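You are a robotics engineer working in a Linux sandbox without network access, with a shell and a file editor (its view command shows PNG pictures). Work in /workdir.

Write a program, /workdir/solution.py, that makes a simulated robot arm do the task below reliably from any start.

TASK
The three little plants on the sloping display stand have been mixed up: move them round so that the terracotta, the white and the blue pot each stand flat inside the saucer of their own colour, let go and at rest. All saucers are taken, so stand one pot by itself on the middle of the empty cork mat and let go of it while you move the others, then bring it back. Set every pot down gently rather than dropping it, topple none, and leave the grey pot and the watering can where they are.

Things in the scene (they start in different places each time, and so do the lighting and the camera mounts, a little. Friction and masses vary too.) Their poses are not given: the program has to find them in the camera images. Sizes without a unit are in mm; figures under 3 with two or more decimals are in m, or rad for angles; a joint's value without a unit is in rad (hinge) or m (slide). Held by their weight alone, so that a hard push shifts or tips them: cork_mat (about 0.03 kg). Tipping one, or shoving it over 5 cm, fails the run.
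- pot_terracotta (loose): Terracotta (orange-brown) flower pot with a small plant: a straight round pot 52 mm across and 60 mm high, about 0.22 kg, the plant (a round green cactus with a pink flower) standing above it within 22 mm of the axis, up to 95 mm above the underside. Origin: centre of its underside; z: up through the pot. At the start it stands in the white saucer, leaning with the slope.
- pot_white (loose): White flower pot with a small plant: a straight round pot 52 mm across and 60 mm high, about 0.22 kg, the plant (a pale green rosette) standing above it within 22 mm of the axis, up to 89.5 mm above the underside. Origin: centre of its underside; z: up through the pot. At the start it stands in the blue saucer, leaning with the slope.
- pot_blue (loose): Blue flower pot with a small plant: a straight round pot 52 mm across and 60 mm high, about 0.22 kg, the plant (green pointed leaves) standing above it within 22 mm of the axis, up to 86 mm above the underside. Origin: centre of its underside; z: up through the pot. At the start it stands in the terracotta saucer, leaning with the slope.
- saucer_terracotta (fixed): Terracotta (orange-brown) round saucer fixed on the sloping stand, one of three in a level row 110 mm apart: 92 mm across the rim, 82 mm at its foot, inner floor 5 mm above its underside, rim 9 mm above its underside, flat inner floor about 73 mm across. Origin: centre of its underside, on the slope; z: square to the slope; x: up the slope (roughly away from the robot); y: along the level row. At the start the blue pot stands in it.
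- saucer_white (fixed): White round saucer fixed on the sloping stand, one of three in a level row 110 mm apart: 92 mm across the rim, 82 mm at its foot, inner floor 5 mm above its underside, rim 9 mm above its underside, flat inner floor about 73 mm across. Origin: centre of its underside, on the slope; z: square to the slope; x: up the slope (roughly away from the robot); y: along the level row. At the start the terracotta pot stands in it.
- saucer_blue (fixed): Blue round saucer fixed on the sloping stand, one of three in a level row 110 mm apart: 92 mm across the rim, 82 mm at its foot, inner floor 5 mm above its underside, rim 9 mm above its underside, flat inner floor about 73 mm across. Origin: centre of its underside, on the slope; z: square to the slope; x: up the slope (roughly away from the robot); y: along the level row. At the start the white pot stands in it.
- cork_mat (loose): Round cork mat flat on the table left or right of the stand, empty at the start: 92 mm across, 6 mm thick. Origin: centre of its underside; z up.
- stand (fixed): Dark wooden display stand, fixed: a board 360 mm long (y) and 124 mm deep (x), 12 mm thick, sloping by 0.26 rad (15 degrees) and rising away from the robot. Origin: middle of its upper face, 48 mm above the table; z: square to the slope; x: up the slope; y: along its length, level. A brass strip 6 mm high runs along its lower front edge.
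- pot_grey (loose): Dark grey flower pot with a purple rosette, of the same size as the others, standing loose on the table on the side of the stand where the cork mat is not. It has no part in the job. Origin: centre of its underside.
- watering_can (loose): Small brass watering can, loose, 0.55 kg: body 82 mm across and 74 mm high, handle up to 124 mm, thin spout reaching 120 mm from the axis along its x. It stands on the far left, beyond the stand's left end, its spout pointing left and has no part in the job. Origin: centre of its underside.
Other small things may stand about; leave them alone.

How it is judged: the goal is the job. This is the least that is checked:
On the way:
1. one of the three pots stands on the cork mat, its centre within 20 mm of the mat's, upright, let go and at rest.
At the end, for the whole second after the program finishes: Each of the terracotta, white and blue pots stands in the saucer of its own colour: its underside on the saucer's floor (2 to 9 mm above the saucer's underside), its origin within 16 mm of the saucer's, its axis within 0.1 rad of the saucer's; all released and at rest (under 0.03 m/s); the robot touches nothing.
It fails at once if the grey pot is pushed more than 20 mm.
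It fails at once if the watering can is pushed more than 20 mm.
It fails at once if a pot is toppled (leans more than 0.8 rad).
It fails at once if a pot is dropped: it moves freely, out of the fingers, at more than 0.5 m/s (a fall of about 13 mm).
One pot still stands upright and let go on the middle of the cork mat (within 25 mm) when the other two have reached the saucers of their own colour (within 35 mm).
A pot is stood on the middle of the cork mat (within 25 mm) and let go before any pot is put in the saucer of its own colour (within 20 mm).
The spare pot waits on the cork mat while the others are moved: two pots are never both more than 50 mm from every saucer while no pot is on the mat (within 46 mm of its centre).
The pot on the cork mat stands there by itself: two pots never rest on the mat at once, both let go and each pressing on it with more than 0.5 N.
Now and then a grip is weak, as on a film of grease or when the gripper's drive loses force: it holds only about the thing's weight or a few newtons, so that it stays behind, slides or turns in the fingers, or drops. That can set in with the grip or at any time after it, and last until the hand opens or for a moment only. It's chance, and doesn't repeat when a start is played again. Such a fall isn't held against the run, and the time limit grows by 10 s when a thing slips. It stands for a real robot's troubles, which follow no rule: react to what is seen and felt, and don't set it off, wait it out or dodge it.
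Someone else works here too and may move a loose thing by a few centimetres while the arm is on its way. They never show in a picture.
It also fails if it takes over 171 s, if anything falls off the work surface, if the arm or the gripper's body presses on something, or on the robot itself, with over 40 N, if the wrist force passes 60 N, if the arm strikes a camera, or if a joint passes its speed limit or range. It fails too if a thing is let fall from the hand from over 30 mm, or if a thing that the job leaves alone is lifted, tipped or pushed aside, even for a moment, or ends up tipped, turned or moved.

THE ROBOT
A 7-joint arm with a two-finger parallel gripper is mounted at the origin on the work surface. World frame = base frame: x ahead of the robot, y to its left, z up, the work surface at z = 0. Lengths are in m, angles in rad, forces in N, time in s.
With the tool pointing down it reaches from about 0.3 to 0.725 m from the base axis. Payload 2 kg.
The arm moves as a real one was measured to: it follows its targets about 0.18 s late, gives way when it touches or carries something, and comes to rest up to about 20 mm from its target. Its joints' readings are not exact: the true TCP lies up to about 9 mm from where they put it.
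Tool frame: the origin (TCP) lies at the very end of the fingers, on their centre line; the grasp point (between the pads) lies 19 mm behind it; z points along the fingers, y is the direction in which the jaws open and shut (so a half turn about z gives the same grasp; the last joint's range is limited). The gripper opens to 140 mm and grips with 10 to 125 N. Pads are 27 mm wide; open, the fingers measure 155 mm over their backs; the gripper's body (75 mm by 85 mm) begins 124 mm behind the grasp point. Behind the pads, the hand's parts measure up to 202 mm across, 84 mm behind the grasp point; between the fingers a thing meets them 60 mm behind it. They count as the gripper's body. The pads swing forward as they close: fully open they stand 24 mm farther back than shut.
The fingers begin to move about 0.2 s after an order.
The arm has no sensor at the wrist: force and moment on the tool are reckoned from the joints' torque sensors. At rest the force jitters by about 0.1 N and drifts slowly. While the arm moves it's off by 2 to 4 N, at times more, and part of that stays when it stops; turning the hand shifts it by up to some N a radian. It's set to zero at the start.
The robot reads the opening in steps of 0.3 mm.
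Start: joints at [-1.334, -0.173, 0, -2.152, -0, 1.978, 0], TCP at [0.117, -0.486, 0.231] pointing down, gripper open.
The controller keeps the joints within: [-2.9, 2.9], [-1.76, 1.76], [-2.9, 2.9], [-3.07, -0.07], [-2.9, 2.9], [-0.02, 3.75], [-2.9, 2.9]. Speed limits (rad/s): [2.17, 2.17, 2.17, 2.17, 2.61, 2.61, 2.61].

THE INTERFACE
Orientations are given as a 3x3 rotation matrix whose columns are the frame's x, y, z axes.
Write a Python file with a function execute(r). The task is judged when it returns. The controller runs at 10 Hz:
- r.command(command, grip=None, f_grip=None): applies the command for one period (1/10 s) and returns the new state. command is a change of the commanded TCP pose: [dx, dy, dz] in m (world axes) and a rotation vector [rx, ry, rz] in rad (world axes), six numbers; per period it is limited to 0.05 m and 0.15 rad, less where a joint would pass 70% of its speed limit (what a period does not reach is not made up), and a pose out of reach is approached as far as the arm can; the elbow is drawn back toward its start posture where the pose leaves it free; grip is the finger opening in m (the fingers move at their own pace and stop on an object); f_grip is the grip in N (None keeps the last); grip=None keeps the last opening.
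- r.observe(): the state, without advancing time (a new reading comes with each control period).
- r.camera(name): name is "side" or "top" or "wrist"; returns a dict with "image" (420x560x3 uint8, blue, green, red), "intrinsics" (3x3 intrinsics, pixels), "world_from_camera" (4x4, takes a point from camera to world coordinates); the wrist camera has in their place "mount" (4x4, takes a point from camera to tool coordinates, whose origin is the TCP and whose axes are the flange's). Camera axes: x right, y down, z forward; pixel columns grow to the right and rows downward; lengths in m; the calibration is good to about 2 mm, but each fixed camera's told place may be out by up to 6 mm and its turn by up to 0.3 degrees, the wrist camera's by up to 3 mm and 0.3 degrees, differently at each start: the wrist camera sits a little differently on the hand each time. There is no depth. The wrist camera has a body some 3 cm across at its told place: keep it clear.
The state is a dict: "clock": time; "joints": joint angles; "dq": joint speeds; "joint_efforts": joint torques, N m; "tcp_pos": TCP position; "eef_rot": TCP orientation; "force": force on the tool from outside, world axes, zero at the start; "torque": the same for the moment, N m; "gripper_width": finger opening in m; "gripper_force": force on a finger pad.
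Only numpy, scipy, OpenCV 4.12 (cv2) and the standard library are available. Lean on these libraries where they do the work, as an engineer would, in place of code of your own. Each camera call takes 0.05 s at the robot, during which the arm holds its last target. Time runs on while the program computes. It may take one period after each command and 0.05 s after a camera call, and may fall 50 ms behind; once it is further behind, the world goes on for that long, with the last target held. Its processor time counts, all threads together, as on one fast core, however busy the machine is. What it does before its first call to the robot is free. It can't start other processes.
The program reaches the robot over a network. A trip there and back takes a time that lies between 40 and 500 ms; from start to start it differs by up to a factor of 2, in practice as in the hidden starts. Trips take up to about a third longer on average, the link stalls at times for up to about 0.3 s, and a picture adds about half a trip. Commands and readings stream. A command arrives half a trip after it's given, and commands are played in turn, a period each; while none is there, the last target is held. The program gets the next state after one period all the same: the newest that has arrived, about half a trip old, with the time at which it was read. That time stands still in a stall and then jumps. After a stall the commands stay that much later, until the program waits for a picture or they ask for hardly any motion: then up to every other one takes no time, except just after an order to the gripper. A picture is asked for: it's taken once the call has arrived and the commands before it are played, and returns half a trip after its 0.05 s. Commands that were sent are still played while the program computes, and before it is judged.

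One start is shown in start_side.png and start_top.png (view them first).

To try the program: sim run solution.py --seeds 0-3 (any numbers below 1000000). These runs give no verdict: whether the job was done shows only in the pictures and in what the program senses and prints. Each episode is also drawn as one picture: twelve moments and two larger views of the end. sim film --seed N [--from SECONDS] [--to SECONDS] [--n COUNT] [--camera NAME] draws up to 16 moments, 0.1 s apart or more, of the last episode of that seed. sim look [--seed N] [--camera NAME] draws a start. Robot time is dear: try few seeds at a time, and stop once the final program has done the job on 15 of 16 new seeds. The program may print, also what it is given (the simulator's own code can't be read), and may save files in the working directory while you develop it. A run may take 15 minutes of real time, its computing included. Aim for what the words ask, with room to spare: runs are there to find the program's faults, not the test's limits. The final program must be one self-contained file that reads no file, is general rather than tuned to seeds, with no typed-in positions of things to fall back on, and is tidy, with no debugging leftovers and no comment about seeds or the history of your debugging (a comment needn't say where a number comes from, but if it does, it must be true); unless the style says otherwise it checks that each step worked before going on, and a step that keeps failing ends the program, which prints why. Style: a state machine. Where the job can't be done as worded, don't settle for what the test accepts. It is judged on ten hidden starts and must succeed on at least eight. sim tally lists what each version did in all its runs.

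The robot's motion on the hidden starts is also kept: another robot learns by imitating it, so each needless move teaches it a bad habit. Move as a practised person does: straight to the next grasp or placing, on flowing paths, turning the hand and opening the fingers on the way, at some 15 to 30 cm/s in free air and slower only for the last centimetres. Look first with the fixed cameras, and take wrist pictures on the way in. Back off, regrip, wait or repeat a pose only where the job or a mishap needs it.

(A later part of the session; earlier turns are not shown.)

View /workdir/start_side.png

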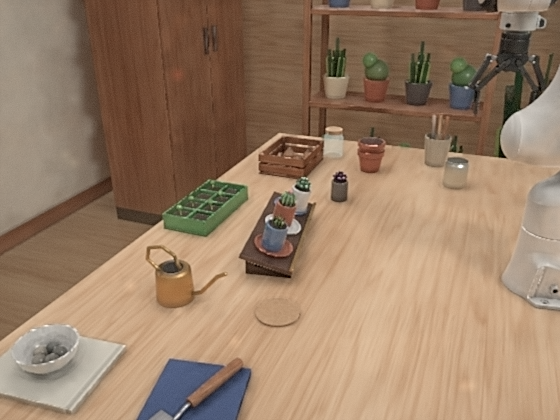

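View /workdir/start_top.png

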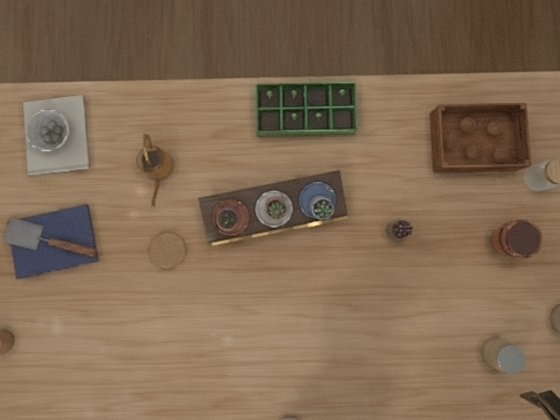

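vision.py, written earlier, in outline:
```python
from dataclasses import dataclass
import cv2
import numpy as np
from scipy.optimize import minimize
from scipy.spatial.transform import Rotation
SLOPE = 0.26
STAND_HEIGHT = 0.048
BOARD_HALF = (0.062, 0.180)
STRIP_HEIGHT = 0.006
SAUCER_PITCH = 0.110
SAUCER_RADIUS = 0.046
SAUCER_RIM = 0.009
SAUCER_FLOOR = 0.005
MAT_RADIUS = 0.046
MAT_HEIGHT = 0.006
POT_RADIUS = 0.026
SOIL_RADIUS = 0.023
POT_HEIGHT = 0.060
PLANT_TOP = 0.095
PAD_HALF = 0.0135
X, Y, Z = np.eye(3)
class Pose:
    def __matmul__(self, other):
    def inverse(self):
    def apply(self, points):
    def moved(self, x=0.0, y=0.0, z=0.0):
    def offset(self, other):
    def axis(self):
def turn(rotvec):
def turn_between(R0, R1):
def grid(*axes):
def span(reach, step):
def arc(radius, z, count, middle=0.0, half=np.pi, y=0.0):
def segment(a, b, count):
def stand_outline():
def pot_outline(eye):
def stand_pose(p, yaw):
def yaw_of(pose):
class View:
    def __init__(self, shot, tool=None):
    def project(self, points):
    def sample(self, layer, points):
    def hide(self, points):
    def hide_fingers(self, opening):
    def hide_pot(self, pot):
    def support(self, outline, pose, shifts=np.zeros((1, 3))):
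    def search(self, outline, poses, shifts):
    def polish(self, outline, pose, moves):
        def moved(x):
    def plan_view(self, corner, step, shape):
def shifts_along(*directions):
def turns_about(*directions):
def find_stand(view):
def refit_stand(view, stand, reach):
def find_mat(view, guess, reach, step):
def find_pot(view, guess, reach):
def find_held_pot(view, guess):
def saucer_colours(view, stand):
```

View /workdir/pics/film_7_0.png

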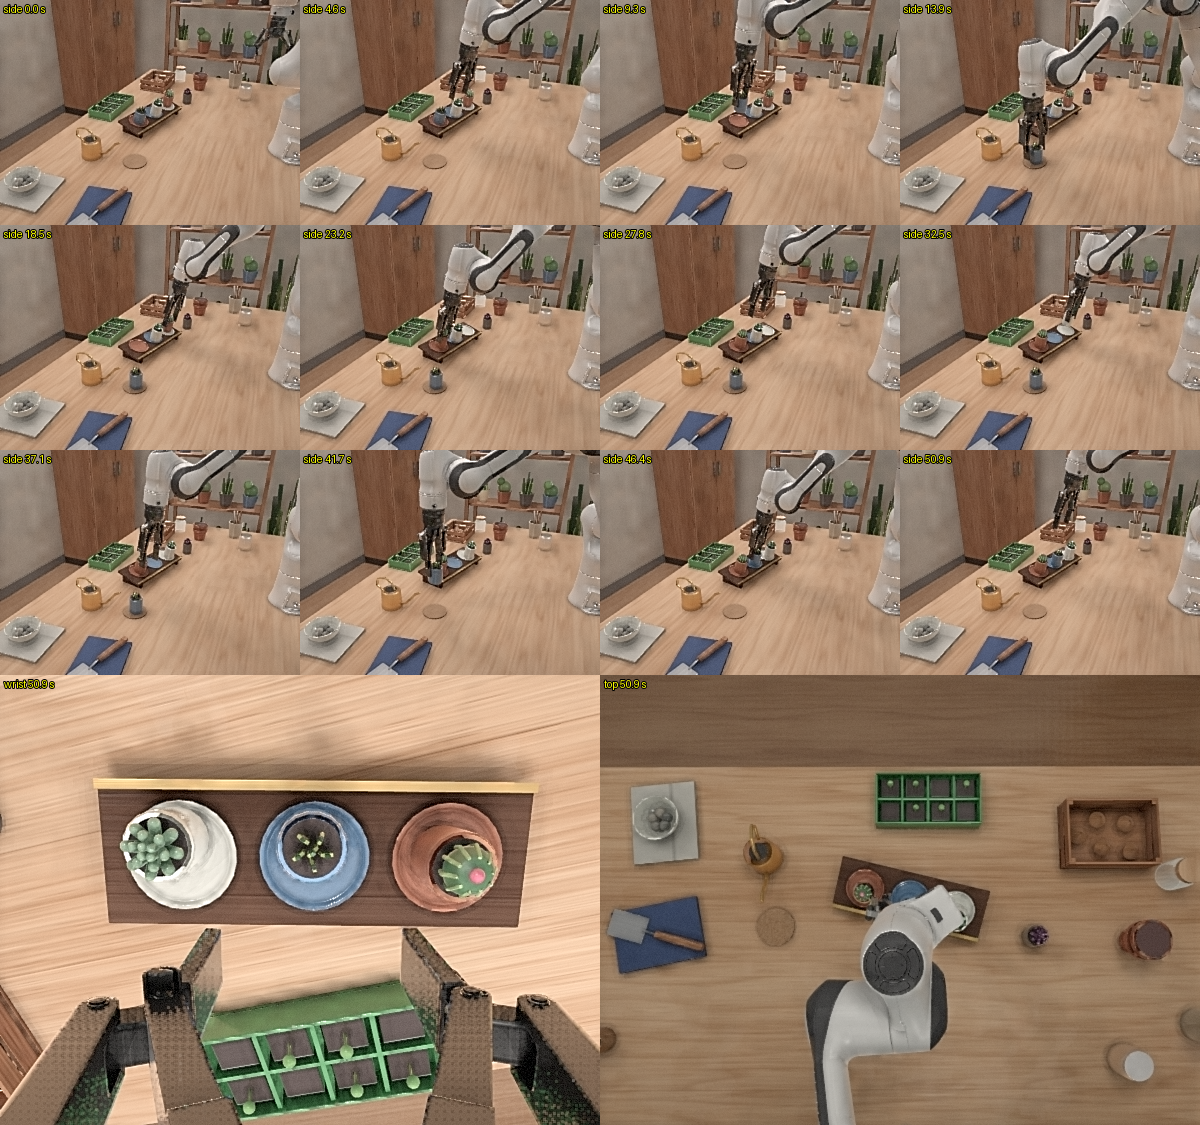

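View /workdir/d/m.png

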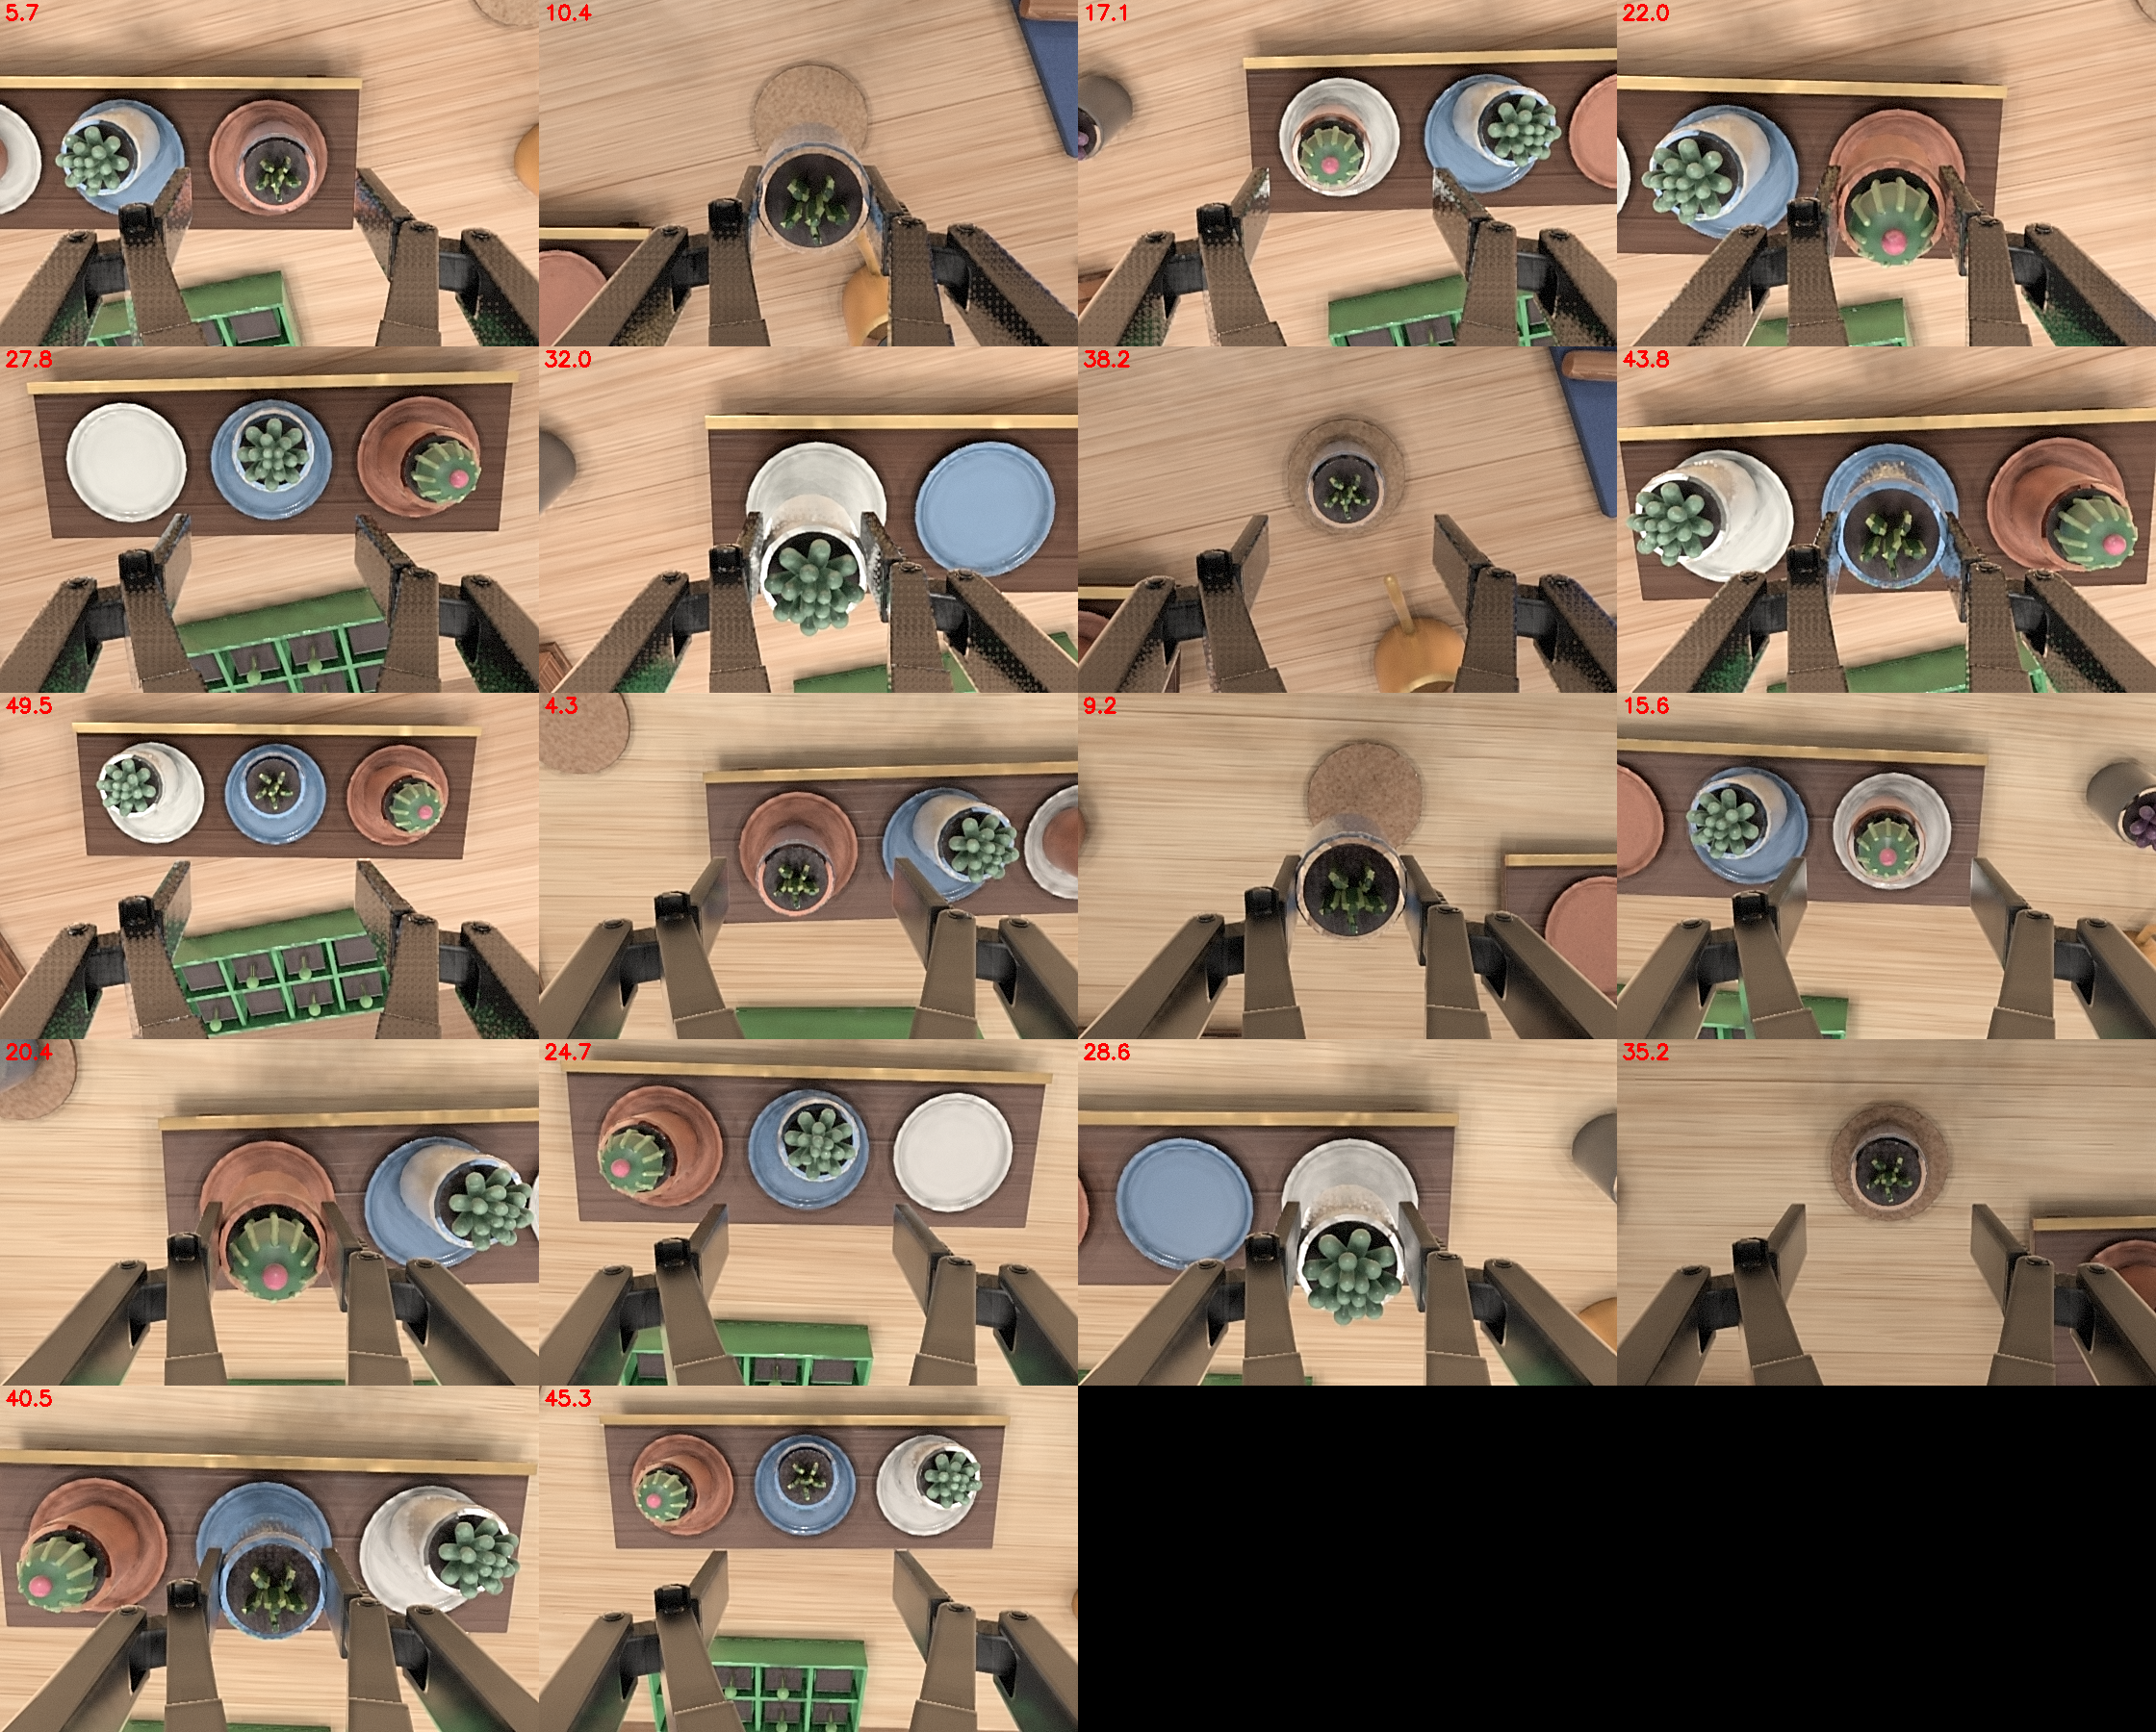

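```bash
cd /workdir; python3 - <<'E'
import pickle,cv2,numpy as np,glob
I=[]
for f in sorted(glob.glob('d/r*'))[:3]:
    c=[e for e in pickle.load(open(f,'rb')) if e[0]=='cam' and e[1]=='wrist']
    I.append(np.hstack([cv2.resize(e[2]['image'][160:350,200:360],None,fx=3.2,fy=3.2,interpolation=cv2.INTER_CUBIC) for e in c[1:8:2]]))
cv2.imwrite('d/m.png',np.vstack(I))
E
sim film --seed 0 --from 34.0 --to 36.4 --n 12 --camera wrist
```

View /workdir/d/m.png

```text
picture: /workdir/pics/part_0_0.png
```

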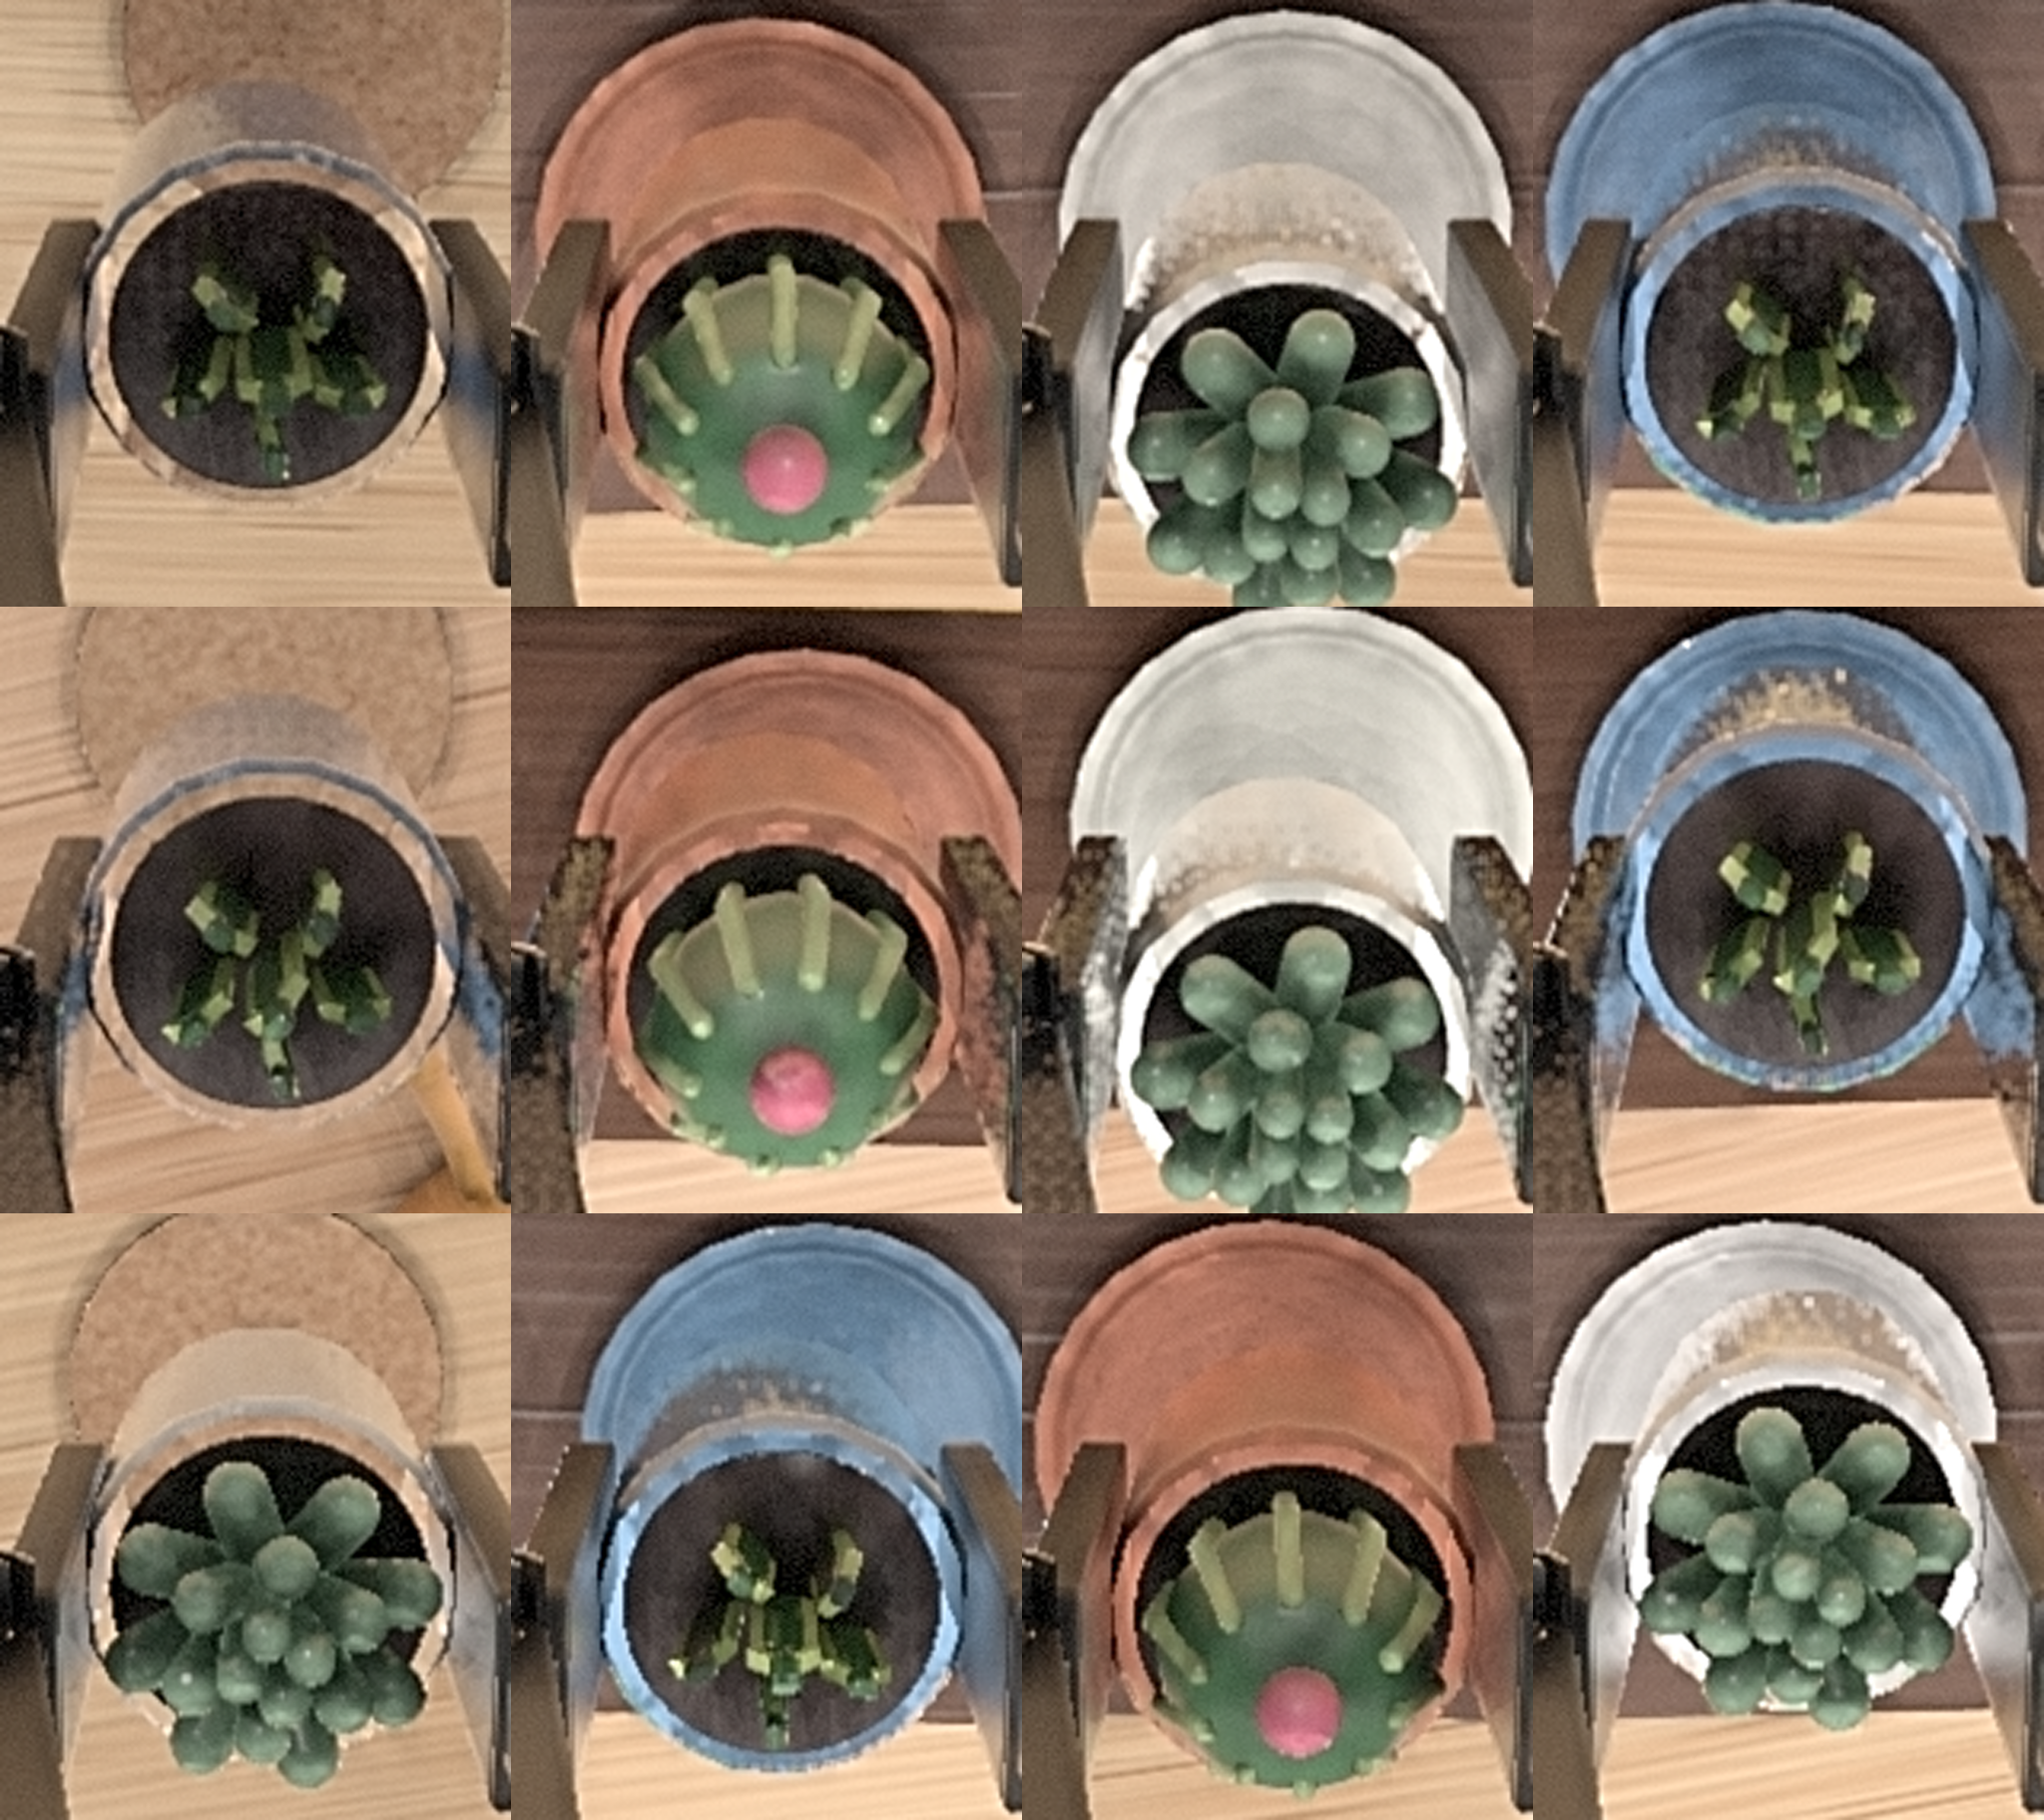

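View /workdir/pics/part_0_0.png

```bash
cd /workdir; cat > t3.py <<'E'
from vision import *
import pickle,glob
np.set_printoptions(precision=2,suppress=True,linewidth=200)
S=[]
for fn in sorted(glob.glob('d/r*')):
    C=[e for e in pickle.load(open(fn,'rb')) if e[0]=='cam']
    st,_=find_stand(View(C[0][2]))
    for i in (1,3,5,9):
        _,_,c,s=C[i];v=View(c,Pose(s['tcp_pos'],s['eef_rot']));v.hide_fingers(s['gripper_width'])
        st2,q=refit_stand(v,st,.018)
        for k in(-1,0,1):
            g=st2.moved(0,k*.11,.005)
            if abs(v.tool.offset(g)[1])>.14:continue
            p,q=find_pot(v,g,.025)
            if q>.33:S.append((v,p))
print(len(S))
sh=grid(span(.004,.0005),span(.004,.0005),[0])
# soil radius on its own, then the other circles relative to it
for r in np.arange(.020,.0265,.0005):
    print(round(r,4),round(np.mean([v.support(arc(r,.06,64),p,sh@p.R.T).max() for v,p in S]),3))
S=[(v,v.search(arc(.022,.06,64),[p],sh@p.R.T)) for v,p in S]
def face(v,p):
    e=p.offset(v.camera);return np.arctan2(e[1],e[0]),np.arccos(.026/np.hypot(*e[:2]))
rs=np.arange(.023,.0281,.0005);print('   ',rs*1e3)
for z in np.arange(-.008,.0081,.002):print(round(z,3),np.array([np.mean([v.support(arc(r,z,24,*face(v,p)),p)[0] for v,p in S]) for r in rs]))
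for z in np.arange(.05,.0661,.002):print(round(z,3),np.array([np.mean([v.support(arc(r,z,48),p)[0] for v,p in S]) for r in rs]))
E
OMP_NUM_THREADS=1 python3 t3.py
```

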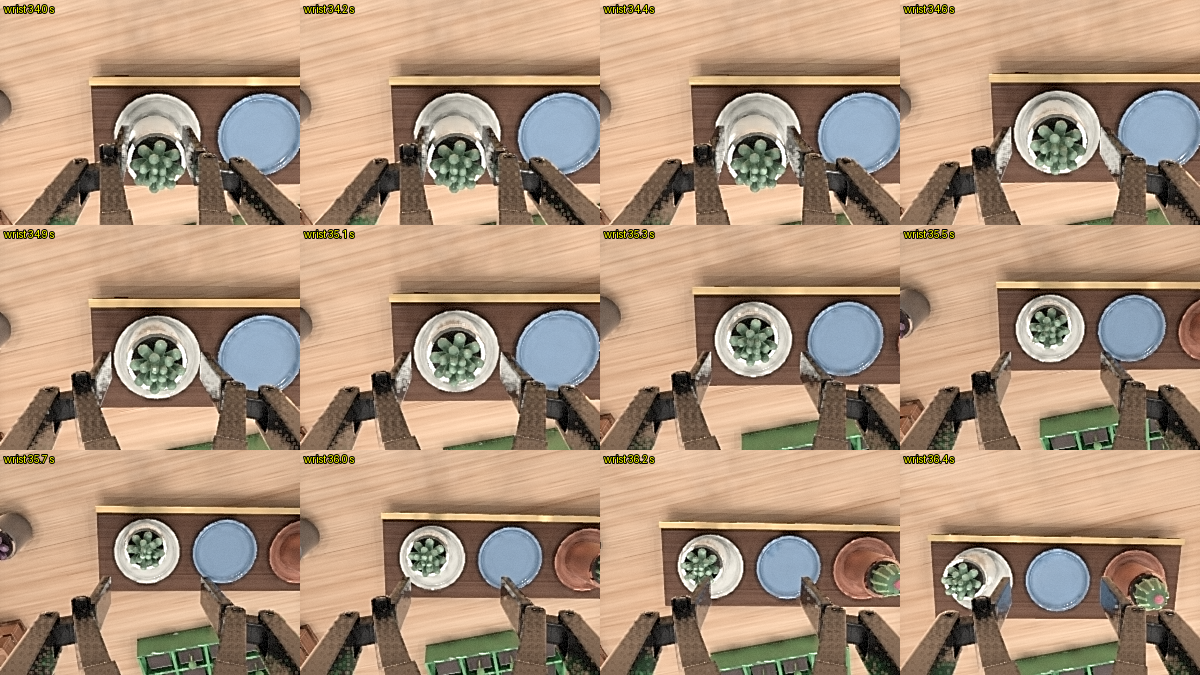

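```text
34
0.02 0.33
0.0205 0.353
0.021 0.406
0.0215 0.488
0.022 0.466
0.0225 0.45
0.023 0.467
0.0235 0.466
0.024 0.471
0.0245 0.522
0.025 0.546
0.0255 0.484
0.026 0.513
    [23.  23.5 24.  24.5 25.  25.5 26.  26.5 27.  27.5 28. ]
-0.008 [0.37 0.37 0.36 0.33 0.29 0.26 0.26 0.28 0.31 0.33 0.33]
-0.006 [0.36 0.37 0.37 0.35 0.3  0.27 0.26 0.27 0.3  0.33 0.33]
-0.004 [0.35 0.37 0.38 0.37 0.33 0.28 0.25 0.27 0.29 0.32 0.33]
-0.002 [0.34 0.35 0.38 0.39 0.35 0.3  0.26 0.26 0.28 0.31 0.32]
0.0 [0.34 0.33 0.36 0.39 0.38 0.32 0.27 0.26 0.27 0.29 0.31]
0.002 [0.34 0.33 0.34 0.38 0.39 0.35 0.29 0.26 0.27 0.29 0.3 ]
0.004 [0.35 0.34 0.33 0.35 0.39 0.37 0.31 0.27 0.27 0.28 0.3 ]
0.006 [0.34 0.34 0.33 0.34 0.37 0.38 0.34 0.29 0.27 0.28 0.3 ]
0.008 [0.32 0.34 0.33 0.33 0.36 0.37 0.35 0.3  0.28 0.28 0.3 ]
0.05 [0.28 0.27 0.25 0.25 0.27 0.29 0.3  0.31 0.29 0.26 0.24]
0.052 [0.3  0.29 0.26 0.26 0.28 0.3  0.31 0.32 0.29 0.27 0.25]
0.054 [0.33 0.32 0.29 0.27 0.27 0.3  0.33 0.34 0.31 0.27 0.25]
0.056 [0.33 0.33 0.3  0.28 0.28 0.3  0.33 0.35 0.32 0.26 0.23]
0.058 [0.28 0.27 0.3  0.33 0.33 0.31 0.32 0.32 0.3  0.26 0.24]
0.06 [0.21 0.21 0.31 0.39 0.38 0.32 0.27 0.27 0.28 0.27 0.26]
0.062 [0.26 0.24 0.29 0.37 0.38 0.33 0.28 0.26 0.25 0.26 0.26]
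0.064 [0.32 0.32 0.3  0.32 0.35 0.34 0.3  0.25 0.24 0.24 0.24]
0.066 [0.3  0.32 0.33 0.32 0.31 0.3  0.29 0.27 0.26 0.23 0.22]
```

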